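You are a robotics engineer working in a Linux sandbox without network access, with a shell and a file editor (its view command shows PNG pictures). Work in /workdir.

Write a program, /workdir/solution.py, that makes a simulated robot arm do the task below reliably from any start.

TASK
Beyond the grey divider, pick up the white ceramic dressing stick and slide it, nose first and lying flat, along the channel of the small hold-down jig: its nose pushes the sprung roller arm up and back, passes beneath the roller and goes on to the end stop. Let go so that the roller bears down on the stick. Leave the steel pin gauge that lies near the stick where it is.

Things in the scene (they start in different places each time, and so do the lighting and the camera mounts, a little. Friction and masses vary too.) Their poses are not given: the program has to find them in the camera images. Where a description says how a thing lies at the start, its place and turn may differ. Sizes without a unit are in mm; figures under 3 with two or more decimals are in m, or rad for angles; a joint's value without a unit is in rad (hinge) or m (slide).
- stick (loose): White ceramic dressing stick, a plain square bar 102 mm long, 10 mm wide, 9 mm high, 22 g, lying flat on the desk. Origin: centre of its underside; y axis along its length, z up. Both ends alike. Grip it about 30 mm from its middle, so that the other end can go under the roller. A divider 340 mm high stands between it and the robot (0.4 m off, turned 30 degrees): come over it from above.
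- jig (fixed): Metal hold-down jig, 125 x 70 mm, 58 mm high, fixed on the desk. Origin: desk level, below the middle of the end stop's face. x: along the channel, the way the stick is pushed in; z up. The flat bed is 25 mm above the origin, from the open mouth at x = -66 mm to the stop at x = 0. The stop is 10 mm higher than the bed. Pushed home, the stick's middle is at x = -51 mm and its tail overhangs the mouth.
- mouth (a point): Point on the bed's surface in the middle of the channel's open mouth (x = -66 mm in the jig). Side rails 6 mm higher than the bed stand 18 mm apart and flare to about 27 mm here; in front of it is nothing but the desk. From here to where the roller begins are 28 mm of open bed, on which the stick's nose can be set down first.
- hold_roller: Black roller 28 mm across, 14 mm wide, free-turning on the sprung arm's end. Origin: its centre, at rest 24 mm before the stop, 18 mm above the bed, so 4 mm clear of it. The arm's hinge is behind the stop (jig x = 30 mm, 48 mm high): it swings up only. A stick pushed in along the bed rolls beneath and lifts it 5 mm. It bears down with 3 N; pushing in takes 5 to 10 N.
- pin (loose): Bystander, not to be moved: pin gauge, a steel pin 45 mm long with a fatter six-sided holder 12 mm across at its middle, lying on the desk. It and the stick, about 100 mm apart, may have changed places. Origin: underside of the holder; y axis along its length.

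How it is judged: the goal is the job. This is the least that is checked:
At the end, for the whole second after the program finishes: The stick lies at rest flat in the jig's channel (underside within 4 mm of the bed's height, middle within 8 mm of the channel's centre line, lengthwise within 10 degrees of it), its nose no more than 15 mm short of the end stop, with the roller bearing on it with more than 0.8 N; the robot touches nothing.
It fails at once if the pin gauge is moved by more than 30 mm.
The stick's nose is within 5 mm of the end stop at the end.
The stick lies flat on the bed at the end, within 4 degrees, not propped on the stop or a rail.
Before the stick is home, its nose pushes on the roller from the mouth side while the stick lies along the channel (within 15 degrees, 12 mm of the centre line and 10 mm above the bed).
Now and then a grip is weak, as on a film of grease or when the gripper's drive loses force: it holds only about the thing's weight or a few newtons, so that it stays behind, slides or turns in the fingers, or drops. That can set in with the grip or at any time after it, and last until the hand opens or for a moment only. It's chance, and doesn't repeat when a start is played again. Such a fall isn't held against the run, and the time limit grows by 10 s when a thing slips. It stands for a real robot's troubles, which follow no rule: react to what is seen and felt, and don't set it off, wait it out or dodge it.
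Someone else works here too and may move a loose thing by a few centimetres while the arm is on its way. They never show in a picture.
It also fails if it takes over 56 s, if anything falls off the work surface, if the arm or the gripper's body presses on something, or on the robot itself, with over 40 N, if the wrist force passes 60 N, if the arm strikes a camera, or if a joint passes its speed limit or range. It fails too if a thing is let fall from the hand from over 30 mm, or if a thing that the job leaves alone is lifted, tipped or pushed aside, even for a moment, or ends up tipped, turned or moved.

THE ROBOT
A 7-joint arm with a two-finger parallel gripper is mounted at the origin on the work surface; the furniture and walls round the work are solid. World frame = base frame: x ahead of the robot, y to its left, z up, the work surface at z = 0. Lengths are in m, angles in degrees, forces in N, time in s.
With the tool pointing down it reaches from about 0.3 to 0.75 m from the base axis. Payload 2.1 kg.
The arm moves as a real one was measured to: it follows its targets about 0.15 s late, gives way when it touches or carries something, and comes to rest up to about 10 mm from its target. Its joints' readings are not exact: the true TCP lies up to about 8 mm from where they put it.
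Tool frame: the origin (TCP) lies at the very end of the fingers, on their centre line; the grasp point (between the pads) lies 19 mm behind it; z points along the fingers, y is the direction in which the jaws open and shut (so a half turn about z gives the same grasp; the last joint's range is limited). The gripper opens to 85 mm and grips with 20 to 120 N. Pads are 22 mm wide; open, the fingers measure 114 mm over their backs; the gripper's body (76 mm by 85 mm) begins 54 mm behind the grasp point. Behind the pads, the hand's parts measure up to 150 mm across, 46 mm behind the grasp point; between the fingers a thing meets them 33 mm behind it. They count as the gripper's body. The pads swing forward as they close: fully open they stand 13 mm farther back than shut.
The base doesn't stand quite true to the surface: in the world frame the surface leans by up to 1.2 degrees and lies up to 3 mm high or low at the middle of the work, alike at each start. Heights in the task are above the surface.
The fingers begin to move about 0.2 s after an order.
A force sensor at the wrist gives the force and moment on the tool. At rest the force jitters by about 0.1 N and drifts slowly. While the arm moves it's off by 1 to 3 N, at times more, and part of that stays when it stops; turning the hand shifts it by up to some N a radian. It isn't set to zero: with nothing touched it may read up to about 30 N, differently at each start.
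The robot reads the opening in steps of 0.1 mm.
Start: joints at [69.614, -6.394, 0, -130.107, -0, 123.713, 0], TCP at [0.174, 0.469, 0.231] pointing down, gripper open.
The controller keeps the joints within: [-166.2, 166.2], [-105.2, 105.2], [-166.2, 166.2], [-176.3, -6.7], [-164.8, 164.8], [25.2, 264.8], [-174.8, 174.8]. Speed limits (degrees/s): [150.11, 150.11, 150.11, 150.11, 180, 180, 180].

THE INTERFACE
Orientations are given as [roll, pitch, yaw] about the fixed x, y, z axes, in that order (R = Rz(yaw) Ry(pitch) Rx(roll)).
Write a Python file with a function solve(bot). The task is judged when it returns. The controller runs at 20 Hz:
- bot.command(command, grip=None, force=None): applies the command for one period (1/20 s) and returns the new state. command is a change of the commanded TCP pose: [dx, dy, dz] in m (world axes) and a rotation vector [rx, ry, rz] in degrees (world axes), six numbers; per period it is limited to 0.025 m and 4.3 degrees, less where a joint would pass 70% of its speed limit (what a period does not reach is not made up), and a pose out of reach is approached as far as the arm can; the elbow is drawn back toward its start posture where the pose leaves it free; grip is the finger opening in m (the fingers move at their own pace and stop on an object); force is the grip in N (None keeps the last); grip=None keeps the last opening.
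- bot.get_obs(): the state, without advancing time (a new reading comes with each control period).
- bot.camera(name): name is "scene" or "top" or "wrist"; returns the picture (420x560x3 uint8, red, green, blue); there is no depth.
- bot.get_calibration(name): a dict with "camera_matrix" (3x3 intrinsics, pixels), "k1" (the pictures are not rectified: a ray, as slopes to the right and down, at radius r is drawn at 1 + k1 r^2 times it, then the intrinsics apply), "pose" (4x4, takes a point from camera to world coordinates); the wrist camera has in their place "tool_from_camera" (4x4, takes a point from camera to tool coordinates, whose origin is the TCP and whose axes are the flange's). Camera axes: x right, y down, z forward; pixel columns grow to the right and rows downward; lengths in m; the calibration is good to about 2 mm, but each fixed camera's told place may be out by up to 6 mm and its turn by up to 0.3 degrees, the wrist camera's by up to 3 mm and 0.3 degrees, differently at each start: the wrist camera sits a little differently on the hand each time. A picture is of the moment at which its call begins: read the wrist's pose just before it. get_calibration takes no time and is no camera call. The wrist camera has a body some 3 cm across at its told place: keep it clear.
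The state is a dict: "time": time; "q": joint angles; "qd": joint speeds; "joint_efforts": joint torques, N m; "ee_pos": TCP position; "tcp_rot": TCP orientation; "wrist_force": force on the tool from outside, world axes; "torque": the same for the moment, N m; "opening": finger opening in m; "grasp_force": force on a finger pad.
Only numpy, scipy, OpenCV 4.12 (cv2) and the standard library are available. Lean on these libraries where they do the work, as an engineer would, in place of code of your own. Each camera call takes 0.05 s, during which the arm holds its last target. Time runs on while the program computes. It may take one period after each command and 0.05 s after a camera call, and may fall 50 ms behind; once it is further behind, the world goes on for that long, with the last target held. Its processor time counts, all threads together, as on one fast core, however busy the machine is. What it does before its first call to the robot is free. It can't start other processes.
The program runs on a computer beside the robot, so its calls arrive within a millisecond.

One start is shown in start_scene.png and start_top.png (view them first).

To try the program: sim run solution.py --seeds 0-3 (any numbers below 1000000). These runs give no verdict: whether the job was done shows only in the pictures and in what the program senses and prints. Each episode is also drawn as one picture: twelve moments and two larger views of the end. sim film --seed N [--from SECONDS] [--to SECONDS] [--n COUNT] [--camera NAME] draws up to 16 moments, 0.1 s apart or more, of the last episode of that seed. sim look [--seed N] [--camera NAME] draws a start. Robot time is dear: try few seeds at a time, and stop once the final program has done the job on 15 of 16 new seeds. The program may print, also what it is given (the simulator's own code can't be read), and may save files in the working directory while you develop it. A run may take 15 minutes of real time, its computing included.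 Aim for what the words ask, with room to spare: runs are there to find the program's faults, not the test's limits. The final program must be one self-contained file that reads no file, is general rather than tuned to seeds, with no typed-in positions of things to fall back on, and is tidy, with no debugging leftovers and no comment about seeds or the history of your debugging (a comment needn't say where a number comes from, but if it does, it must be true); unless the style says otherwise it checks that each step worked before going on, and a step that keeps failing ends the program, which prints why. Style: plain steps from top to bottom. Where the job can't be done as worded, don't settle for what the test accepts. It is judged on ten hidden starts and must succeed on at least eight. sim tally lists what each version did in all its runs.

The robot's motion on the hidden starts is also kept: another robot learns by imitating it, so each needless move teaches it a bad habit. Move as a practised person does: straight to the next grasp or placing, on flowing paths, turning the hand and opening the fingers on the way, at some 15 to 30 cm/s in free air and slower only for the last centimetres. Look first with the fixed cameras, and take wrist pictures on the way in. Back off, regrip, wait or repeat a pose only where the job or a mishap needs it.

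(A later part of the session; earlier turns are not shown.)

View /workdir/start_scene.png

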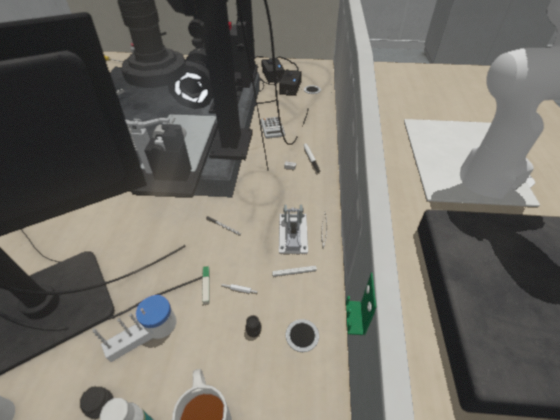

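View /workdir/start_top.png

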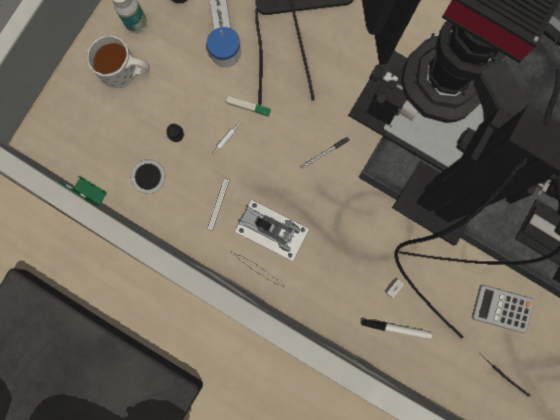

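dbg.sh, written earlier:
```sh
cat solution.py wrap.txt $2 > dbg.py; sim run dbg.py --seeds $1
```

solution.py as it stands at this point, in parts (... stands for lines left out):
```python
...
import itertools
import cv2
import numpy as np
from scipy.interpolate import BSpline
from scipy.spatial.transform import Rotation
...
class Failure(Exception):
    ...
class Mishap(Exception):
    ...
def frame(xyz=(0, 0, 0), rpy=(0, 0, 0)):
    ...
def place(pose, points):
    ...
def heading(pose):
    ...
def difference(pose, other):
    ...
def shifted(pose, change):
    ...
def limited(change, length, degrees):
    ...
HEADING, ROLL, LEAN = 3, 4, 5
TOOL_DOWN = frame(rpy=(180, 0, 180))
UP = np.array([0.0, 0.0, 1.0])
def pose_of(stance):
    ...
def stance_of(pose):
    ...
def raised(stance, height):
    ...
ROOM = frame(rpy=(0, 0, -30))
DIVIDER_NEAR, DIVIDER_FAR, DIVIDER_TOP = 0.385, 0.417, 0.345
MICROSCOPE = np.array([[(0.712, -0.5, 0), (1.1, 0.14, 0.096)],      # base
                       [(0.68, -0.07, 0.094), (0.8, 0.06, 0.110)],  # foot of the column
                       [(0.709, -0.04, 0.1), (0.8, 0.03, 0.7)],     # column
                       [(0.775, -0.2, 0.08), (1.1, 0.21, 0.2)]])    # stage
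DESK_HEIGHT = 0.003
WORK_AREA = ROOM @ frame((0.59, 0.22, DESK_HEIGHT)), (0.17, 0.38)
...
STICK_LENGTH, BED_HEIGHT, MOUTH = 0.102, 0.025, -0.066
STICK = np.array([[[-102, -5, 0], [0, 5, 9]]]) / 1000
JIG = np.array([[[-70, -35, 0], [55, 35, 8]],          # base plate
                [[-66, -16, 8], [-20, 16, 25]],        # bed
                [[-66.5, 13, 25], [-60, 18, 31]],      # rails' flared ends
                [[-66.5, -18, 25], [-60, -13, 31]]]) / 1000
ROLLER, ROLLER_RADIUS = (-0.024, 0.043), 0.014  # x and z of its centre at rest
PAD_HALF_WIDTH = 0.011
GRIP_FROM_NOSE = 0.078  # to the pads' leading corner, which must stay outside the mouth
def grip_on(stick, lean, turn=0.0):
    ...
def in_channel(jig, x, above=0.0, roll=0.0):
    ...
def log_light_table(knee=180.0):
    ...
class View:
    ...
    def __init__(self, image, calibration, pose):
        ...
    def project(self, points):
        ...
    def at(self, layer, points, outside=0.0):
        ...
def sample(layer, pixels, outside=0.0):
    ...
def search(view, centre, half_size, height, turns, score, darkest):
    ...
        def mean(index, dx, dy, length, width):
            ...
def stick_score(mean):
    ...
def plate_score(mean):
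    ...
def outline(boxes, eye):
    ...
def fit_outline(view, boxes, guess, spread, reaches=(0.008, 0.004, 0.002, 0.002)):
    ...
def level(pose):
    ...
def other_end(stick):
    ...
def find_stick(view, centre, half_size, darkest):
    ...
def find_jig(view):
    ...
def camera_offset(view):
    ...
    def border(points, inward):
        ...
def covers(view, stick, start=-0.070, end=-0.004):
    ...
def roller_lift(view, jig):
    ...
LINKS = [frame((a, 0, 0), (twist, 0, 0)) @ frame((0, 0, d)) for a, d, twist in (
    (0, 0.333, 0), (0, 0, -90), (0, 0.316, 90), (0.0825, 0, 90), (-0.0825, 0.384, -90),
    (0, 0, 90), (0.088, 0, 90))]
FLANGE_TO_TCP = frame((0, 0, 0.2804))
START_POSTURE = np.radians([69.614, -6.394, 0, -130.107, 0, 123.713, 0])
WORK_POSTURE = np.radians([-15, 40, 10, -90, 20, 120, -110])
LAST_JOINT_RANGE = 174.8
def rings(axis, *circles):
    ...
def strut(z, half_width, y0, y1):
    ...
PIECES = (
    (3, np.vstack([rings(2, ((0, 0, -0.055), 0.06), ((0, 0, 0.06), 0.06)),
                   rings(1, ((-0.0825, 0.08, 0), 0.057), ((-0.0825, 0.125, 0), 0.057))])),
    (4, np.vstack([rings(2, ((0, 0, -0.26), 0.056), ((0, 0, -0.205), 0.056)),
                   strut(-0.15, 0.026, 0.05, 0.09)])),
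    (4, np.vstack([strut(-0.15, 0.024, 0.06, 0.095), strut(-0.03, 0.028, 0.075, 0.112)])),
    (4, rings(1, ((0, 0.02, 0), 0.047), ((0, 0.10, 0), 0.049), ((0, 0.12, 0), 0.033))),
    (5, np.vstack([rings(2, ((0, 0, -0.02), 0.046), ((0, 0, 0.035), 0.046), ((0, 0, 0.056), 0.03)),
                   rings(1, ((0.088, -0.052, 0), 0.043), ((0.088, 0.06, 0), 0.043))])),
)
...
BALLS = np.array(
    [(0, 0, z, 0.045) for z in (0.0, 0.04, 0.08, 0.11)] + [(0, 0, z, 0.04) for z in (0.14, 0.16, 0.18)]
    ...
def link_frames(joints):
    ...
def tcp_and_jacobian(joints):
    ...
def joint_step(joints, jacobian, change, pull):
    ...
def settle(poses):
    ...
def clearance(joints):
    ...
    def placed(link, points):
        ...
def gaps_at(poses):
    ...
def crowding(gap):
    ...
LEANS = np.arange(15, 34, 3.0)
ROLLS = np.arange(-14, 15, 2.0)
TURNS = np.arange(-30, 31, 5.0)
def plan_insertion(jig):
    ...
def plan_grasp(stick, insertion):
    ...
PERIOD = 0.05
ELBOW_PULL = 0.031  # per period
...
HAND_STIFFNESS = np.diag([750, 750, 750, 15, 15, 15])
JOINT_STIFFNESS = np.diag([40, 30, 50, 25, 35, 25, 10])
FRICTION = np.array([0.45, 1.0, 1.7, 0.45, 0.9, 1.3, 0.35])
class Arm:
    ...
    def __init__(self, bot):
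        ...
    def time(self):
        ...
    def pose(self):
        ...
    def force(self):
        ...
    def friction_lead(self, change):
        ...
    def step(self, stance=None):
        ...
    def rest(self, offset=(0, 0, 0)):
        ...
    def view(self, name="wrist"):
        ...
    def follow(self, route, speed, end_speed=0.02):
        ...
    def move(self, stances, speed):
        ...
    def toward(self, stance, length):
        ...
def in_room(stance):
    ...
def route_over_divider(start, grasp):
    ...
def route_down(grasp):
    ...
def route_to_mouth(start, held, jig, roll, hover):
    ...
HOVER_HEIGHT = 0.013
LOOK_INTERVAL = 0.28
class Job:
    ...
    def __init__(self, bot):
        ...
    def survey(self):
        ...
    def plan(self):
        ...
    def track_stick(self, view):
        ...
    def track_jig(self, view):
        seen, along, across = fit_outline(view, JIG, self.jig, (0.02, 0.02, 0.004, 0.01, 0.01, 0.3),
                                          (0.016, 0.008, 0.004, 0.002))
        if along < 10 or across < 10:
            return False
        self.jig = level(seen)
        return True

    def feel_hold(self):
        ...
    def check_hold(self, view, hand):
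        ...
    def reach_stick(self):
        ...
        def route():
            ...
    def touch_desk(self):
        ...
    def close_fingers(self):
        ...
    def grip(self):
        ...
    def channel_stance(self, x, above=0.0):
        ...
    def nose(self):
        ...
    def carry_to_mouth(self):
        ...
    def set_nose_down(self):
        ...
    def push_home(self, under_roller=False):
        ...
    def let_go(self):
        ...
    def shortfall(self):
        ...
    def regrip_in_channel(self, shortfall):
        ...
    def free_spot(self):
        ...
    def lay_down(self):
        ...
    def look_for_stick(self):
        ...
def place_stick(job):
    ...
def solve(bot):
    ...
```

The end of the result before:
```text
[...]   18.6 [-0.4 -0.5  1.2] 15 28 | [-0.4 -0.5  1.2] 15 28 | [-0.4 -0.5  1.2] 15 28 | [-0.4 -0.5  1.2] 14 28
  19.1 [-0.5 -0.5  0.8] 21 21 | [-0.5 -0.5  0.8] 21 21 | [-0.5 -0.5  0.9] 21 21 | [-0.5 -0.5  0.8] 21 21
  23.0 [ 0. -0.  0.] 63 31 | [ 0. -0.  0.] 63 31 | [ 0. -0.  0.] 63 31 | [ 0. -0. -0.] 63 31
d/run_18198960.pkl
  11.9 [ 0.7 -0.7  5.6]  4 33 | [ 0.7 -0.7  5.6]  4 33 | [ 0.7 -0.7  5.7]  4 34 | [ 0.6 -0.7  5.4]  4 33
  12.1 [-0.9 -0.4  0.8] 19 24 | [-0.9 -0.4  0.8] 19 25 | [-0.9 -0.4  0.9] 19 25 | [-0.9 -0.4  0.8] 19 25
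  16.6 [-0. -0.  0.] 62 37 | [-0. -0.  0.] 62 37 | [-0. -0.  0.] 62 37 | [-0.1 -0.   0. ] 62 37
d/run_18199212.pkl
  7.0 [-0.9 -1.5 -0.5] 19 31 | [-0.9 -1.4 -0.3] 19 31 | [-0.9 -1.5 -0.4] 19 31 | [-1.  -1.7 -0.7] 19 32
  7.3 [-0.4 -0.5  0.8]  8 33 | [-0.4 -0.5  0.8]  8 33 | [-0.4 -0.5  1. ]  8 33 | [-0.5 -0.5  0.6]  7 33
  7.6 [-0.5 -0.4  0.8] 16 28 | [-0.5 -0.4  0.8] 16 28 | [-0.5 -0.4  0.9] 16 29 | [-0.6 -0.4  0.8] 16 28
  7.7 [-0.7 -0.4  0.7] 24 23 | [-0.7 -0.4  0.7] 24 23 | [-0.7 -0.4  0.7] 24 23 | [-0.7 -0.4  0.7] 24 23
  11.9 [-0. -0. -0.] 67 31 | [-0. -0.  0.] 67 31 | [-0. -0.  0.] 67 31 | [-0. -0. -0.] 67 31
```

```bash
cd /workdir; sed -i 's/if along < 10 or across < 10:/if along < 10 or across < 15:/' solution.py; bash dbg.sh 6-9 | grep -v "drawn"; bash dbg.sh 0| grep -v "drawn"; python3 show.py $(ls -t d/run_* | head -1) >/dev/null
```

View /workdir/m2.png

```text
seed 6: ran (13.93 s, 0.23 s of it while the program computed)
  peaks (forces smoothed over 0.04 s; joint_speed as a share of its limit): {'wrist_N': 9.66, 'joint_speed': 0.39}
  printed:
    d/run_18560861.pkl
    lift 5.5
    lift 4.5
    The stick is home, -1.5 mm from the stop by the wrist camera.
    survey 0.0 plan 0.3 reach_stick 0.3 touch_desk 5.0 grip 5.9 carry_to_mouth 6.3 set_nose_down 8.9 push_home 9.4 let_go 11.4 end 12.6
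    lean 30.0 turn 0.0 roll 14.0 minclear -5 at 10.7
    jig [ 0.638  -0.0035  0.0111] -123
seed 7: ran (14.15 s, 0.25 s of it while the program computed)
  peaks (forces smoothed over 0.04 s; joint_speed as a share of its limit): {'wrist_N': 10.56, 'joint_speed': 0.38}
  printed:
    d/run_18561041.pkl
    lift 5.0
    lift 4.5
    The stick is home, 0.8 mm from the stop by the wrist camera.
    survey 0.0 plan 0.3 reach_stick 0.3 touch_desk 5.0 grip 5.8 carry_to_mouth 6.3 set_nose_down 9.1 push_home 9.6 let_go 11.7 end 12.8
    lean 33.0 turn -15.0 roll 8.0 minclear 3 at 10.2
    jig [0.6507 0.0675 0.0055] -126
seed 8: ran (13.58 s, 0.23 s of it while the program computed)
  peaks (forces smoothed over 0.04 s; joint_speed as a share of its limit): {'wrist_N': 8.91, 'joint_speed': 0.34}; upsets: ['stick was moved 16 mm at 3.7 s']
  printed:
    d/run_18561086.pkl
    lift 4.8
    lift 4.5
    The stick is home, 1.2 mm from the stop by the wrist camera.
    survey 0.0 plan 0.3 reach_stick 0.3 touch_desk 4.8 grip 5.6 carry_to_mouth 6.1 set_nose_down 8.3 push_home 9.0 let_go 11.1 end 12.3
    lean 27.0 turn 0.0 roll 0.0 minclear 21 at 8.5
    jig [0.5829 0.0971 0.0037] -114
seed 9: ran (13.8 s, 0.25 s of it while the program computed)
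  peaks (forces smoothed over 0.04 s; joint_speed as a share of its limit): {'wrist_N': 9.83, 'joint_speed': 0.38}; upsets: ['stick was moved 22 mm at 3.9 s']
  printed:
    d/run_18561059.pkl
    lift 5.0
    lift 5.5
    The stick is home, 1.4 mm from the stop by the wrist camera.
    survey 0.0 plan 0.3 reach_stick 0.3 plan 4.0 touch_desk 5.0 grip 5.8 carry_to_mouth 6.2 set_nose_down 8.6 push_home 9.3 let_go 11.3 end 12.5
    lean 30.0 turn -15.0 roll 0.0 minclear 18 at 5.8
    jig [0.6121 0.1455 0.0044] -114
4 run
seed 0: ran (13.87 s, 0.22 s of it while the program computed)
  peaks (forces smoothed over 0.04 s; joint_speed as a share of its limit): {'wrist_N': 9.79, 'joint_speed': 0.32}
  printed:
    d/run_18619439.pkl
    lift 4.3
    lift 4.3
    The stick is home, 1.5 mm from the stop by the wrist camera.
    survey 0.0 plan 0.3 reach_stick 0.3 touch_desk 4.8 grip 5.6 carry_to_mouth 6.1 set_nose_down 8.8 push_home 9.4 let_go 11.4 end 12.6
    lean 33.0 turn -15.0 roll 0.0 minclear 2 at 10.4
    jig [0.6371 0.0897 0.005 ] -132
1 run
```

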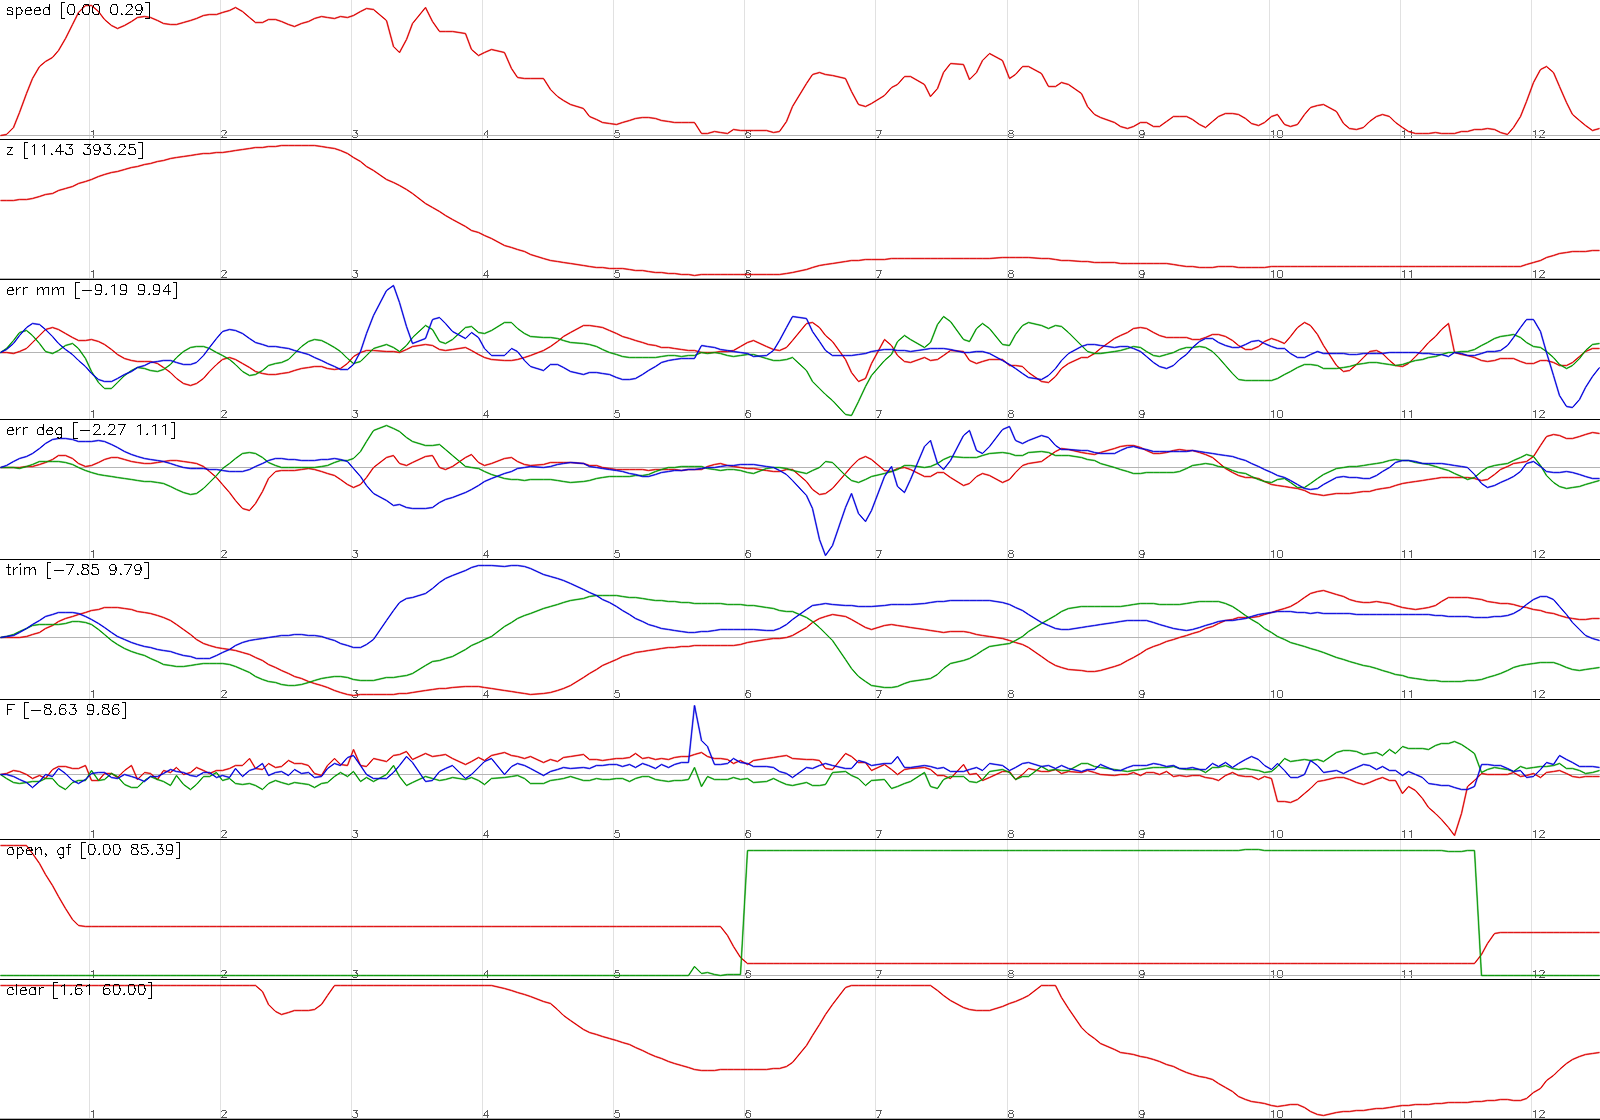

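```bash
cd /workdir; cat > hook_mid.txt <<'E'
def _hook(b):
    c0=b.b.command;st={}
    class B:
        def __getattr__(s,n): return getattr(b0,n)
        def command(s,c,grip=None,force=None):
            ev=[t for n,t in b.ev if n==_EV]
            if ev and _DT<=b0.get_obs()['time']-ev[0]<_DT+.15: grip=.018
            return b0.command(c,grip=grip,force=force)
    b0=b.b;b.b=B()
E
(cat hook_mid.txt; echo "_EV='carry_to_mouth';_DT=1.0") > h1.txt; (cat hook_mid.txt; echo "_EV='set_nose_down';_DT=0.2") > h2.txt
bash dbg.sh 10 h1.txt; bash dbg.sh 13 h2.txt; python3 show.py $(ls -t d/run_* | head -1) 8
```

View /workdir/m.png

```text
seed 10: ran (18.72 s, 0.33 s of it while the program computed)
  peaks (forces smoothed over 0.04 s; joint_speed as a share of its limit): {'wrist_N': 9.73, 'joint_speed': 0.36}
  printed:
    d/run_18671634.pkl
    At 7.8 s the stick moved in the fingers.
    lift 4.3
    lift 4.0
    The stick is home, 0.7 mm from the stop by the wrist camera.
    survey 0.0 plan 0.3 reach_stick 0.3 touch_desk 5.0 grip 5.9 carry_to_mouth 6.4 lay_down 7.9 look_for_stick 7.9 plan 9.3 reach_stick 9.3 touch_desk 10.6 grip 11.3 carry_to_mouth 11.8 set_nose_down 13.6 push_home 14.1 let_go 16.2 end 17.4
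    lean 24.0 turn 0.0 roll 0.0 minclear 21 at 5.9
    jig [0.6025 0.2033 0.0051] -129
seed 10 drawn, picture: /workdir/pics/film_41_10.png
1 run
seed 13: ran (23.86 s, 0.41 s of it while the program computed)
  peaks (forces smoothed over 0.04 s; joint_speed as a share of its limit): {'wrist_N': 7.28, 'joint_speed': 0.35}; upsets: ['stick was moved 32 mm at 3.4 s']
  printed:
    d/run_18727315.pkl
    At 9.2 s the stick slipped out of the fingers.
    At 13.0 s the fingers did not reach the desk.
    At 16.9 s the fingers did not reach the desk.
    At 20.8 s the fingers did not reach the desk.
    Stopped: four attempts went wrong.
    survey 0.0 plan 0.2 reach_stick 0.2 plan 3.5 touch_desk 4.8 grip 5.7 carry_to_mouth 6.1 set_nose_down 8.5 push_home 9.0 look_for_stick 9.2 plan 10.8 reach_stick 10.8 touch_desk 11.8 look_for_stick 13.0 plan 14.7 reach_stick 14.7 touch_desk 15.7 look_for_stick 16.9 plan 18.5 reach_stick 18.5 touch_desk 19.6 look_for_stick 20.8 plan 22.5 end 22.5
    lean 24.0 turn 0.0 roll 0.0 minclear 41 at 5.7
    jig [0.6207 0.1609 0.007 ] -126
seed 13 drawn, picture: /workdir/pics/film_42_13.png
1 run
8.19 stick [688.  -55.9  62.3] [  -0.5   -0.2 -123.3] 74 9 d [ 0.3 -0.2 -0. ]
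8.19 jig   [ 617.5 -171.4    6.9] [  -0.   -0. -126.] 18 30 d [-1.1 -0.3 -0.6]
8.44 stick [692.8 -60.9  45.9] [  -0.1   -0.8 -126.3] 72 1 d [ 1.5 -0.2  0. ]
8.44 jig   [ 618. -171.    7.] [  -0.   -0. -126.] 25 21 d [-0.5  0.2  0.2]
10.69 stick [ 751.  -197.7    7. ] [  0.    0.  -64.8] 45 6 d [ 0.4 -0.  -0. ]
10.69 stick [ 656.9 -123.    10. ] [  -0.     0.  -124.3] 79 9 d [5.3 2.6 2.9]
10.99 stick [ 650.8 -127.6   22.2] [  -0.     0.  -124.7] 87 9 d [ 7.2 -2.5 12.3]
11.29 stick [ 646.2 -132.7   26.1] [  -0.    -0.  -124.5] 83 9 d [ 6.8 -0.9  3.9]
11.59 stick [ 646.3 -135.1   23.7] [   0.    -0.  -123.3] 68 9 d [ 1.9  1.5 -2.4]
14.59 stick [ 751.1 -197.9    7. ] [  0.    0.  -64.7] 45 6 d [ 0.1 -3.1 -0. ]
14.59 stick [ 656.3 -123.    10.2] [  -0.     0.  -124.7] 89 9 d [ 5.1 -1.7  3.2]
14.89 stick [ 650.8 -128.    21.8] [  -0.     0.  -124.8] 87 9 d [ 7.2 -1.7 11.6]
15.19 stick [ 646.8 -132.5   25.2] [  -0.    -0.  -124.3] 83 9 d [ 6.  -0.7  3.4]
15.49 stick [ 646.7 -135.    23.3] [  -0.    -0.  -123.2] 70 9 d [ 2.1  1.3 -1.9]
18.49 stick [ 751.1 -197.9    7. ] [  0.    0.  -64.7] 46 6 d [ 2.  -3.6 -0. ]
18.49 stick [ 656.2 -123.1   10.2] [  -0.     0.  -124.7] 89 9 d [ 5.4 -2.1  3.2]
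18.79 stick [ 650.6 -128.1   21.8] [  -0.     0.  -124.8] 87 9 d [ 7.4 -1.8 11.6]
19.09 stick [ 647.  -132.7   24.5] [  -0.    -0.  -124.1] 83 9 d [ 5.7 -0.3  2.7]
19.39 stick [ 646.2 -135.7   23.6] [  -0.    -0.  -123.2] 67 9 d [ 3.  1. -1.]
22.39 stick [ 755.7 -196.7    7.4] [  0.   -0.  -65.4] 40 4 d [ 2.5 -0.4  0.3]
22.39 stick [ 656.2 -123.1   10.3] [  -0.     0.  -124.7] 88 9 d [ 4.6 -2.2  3.3]
```

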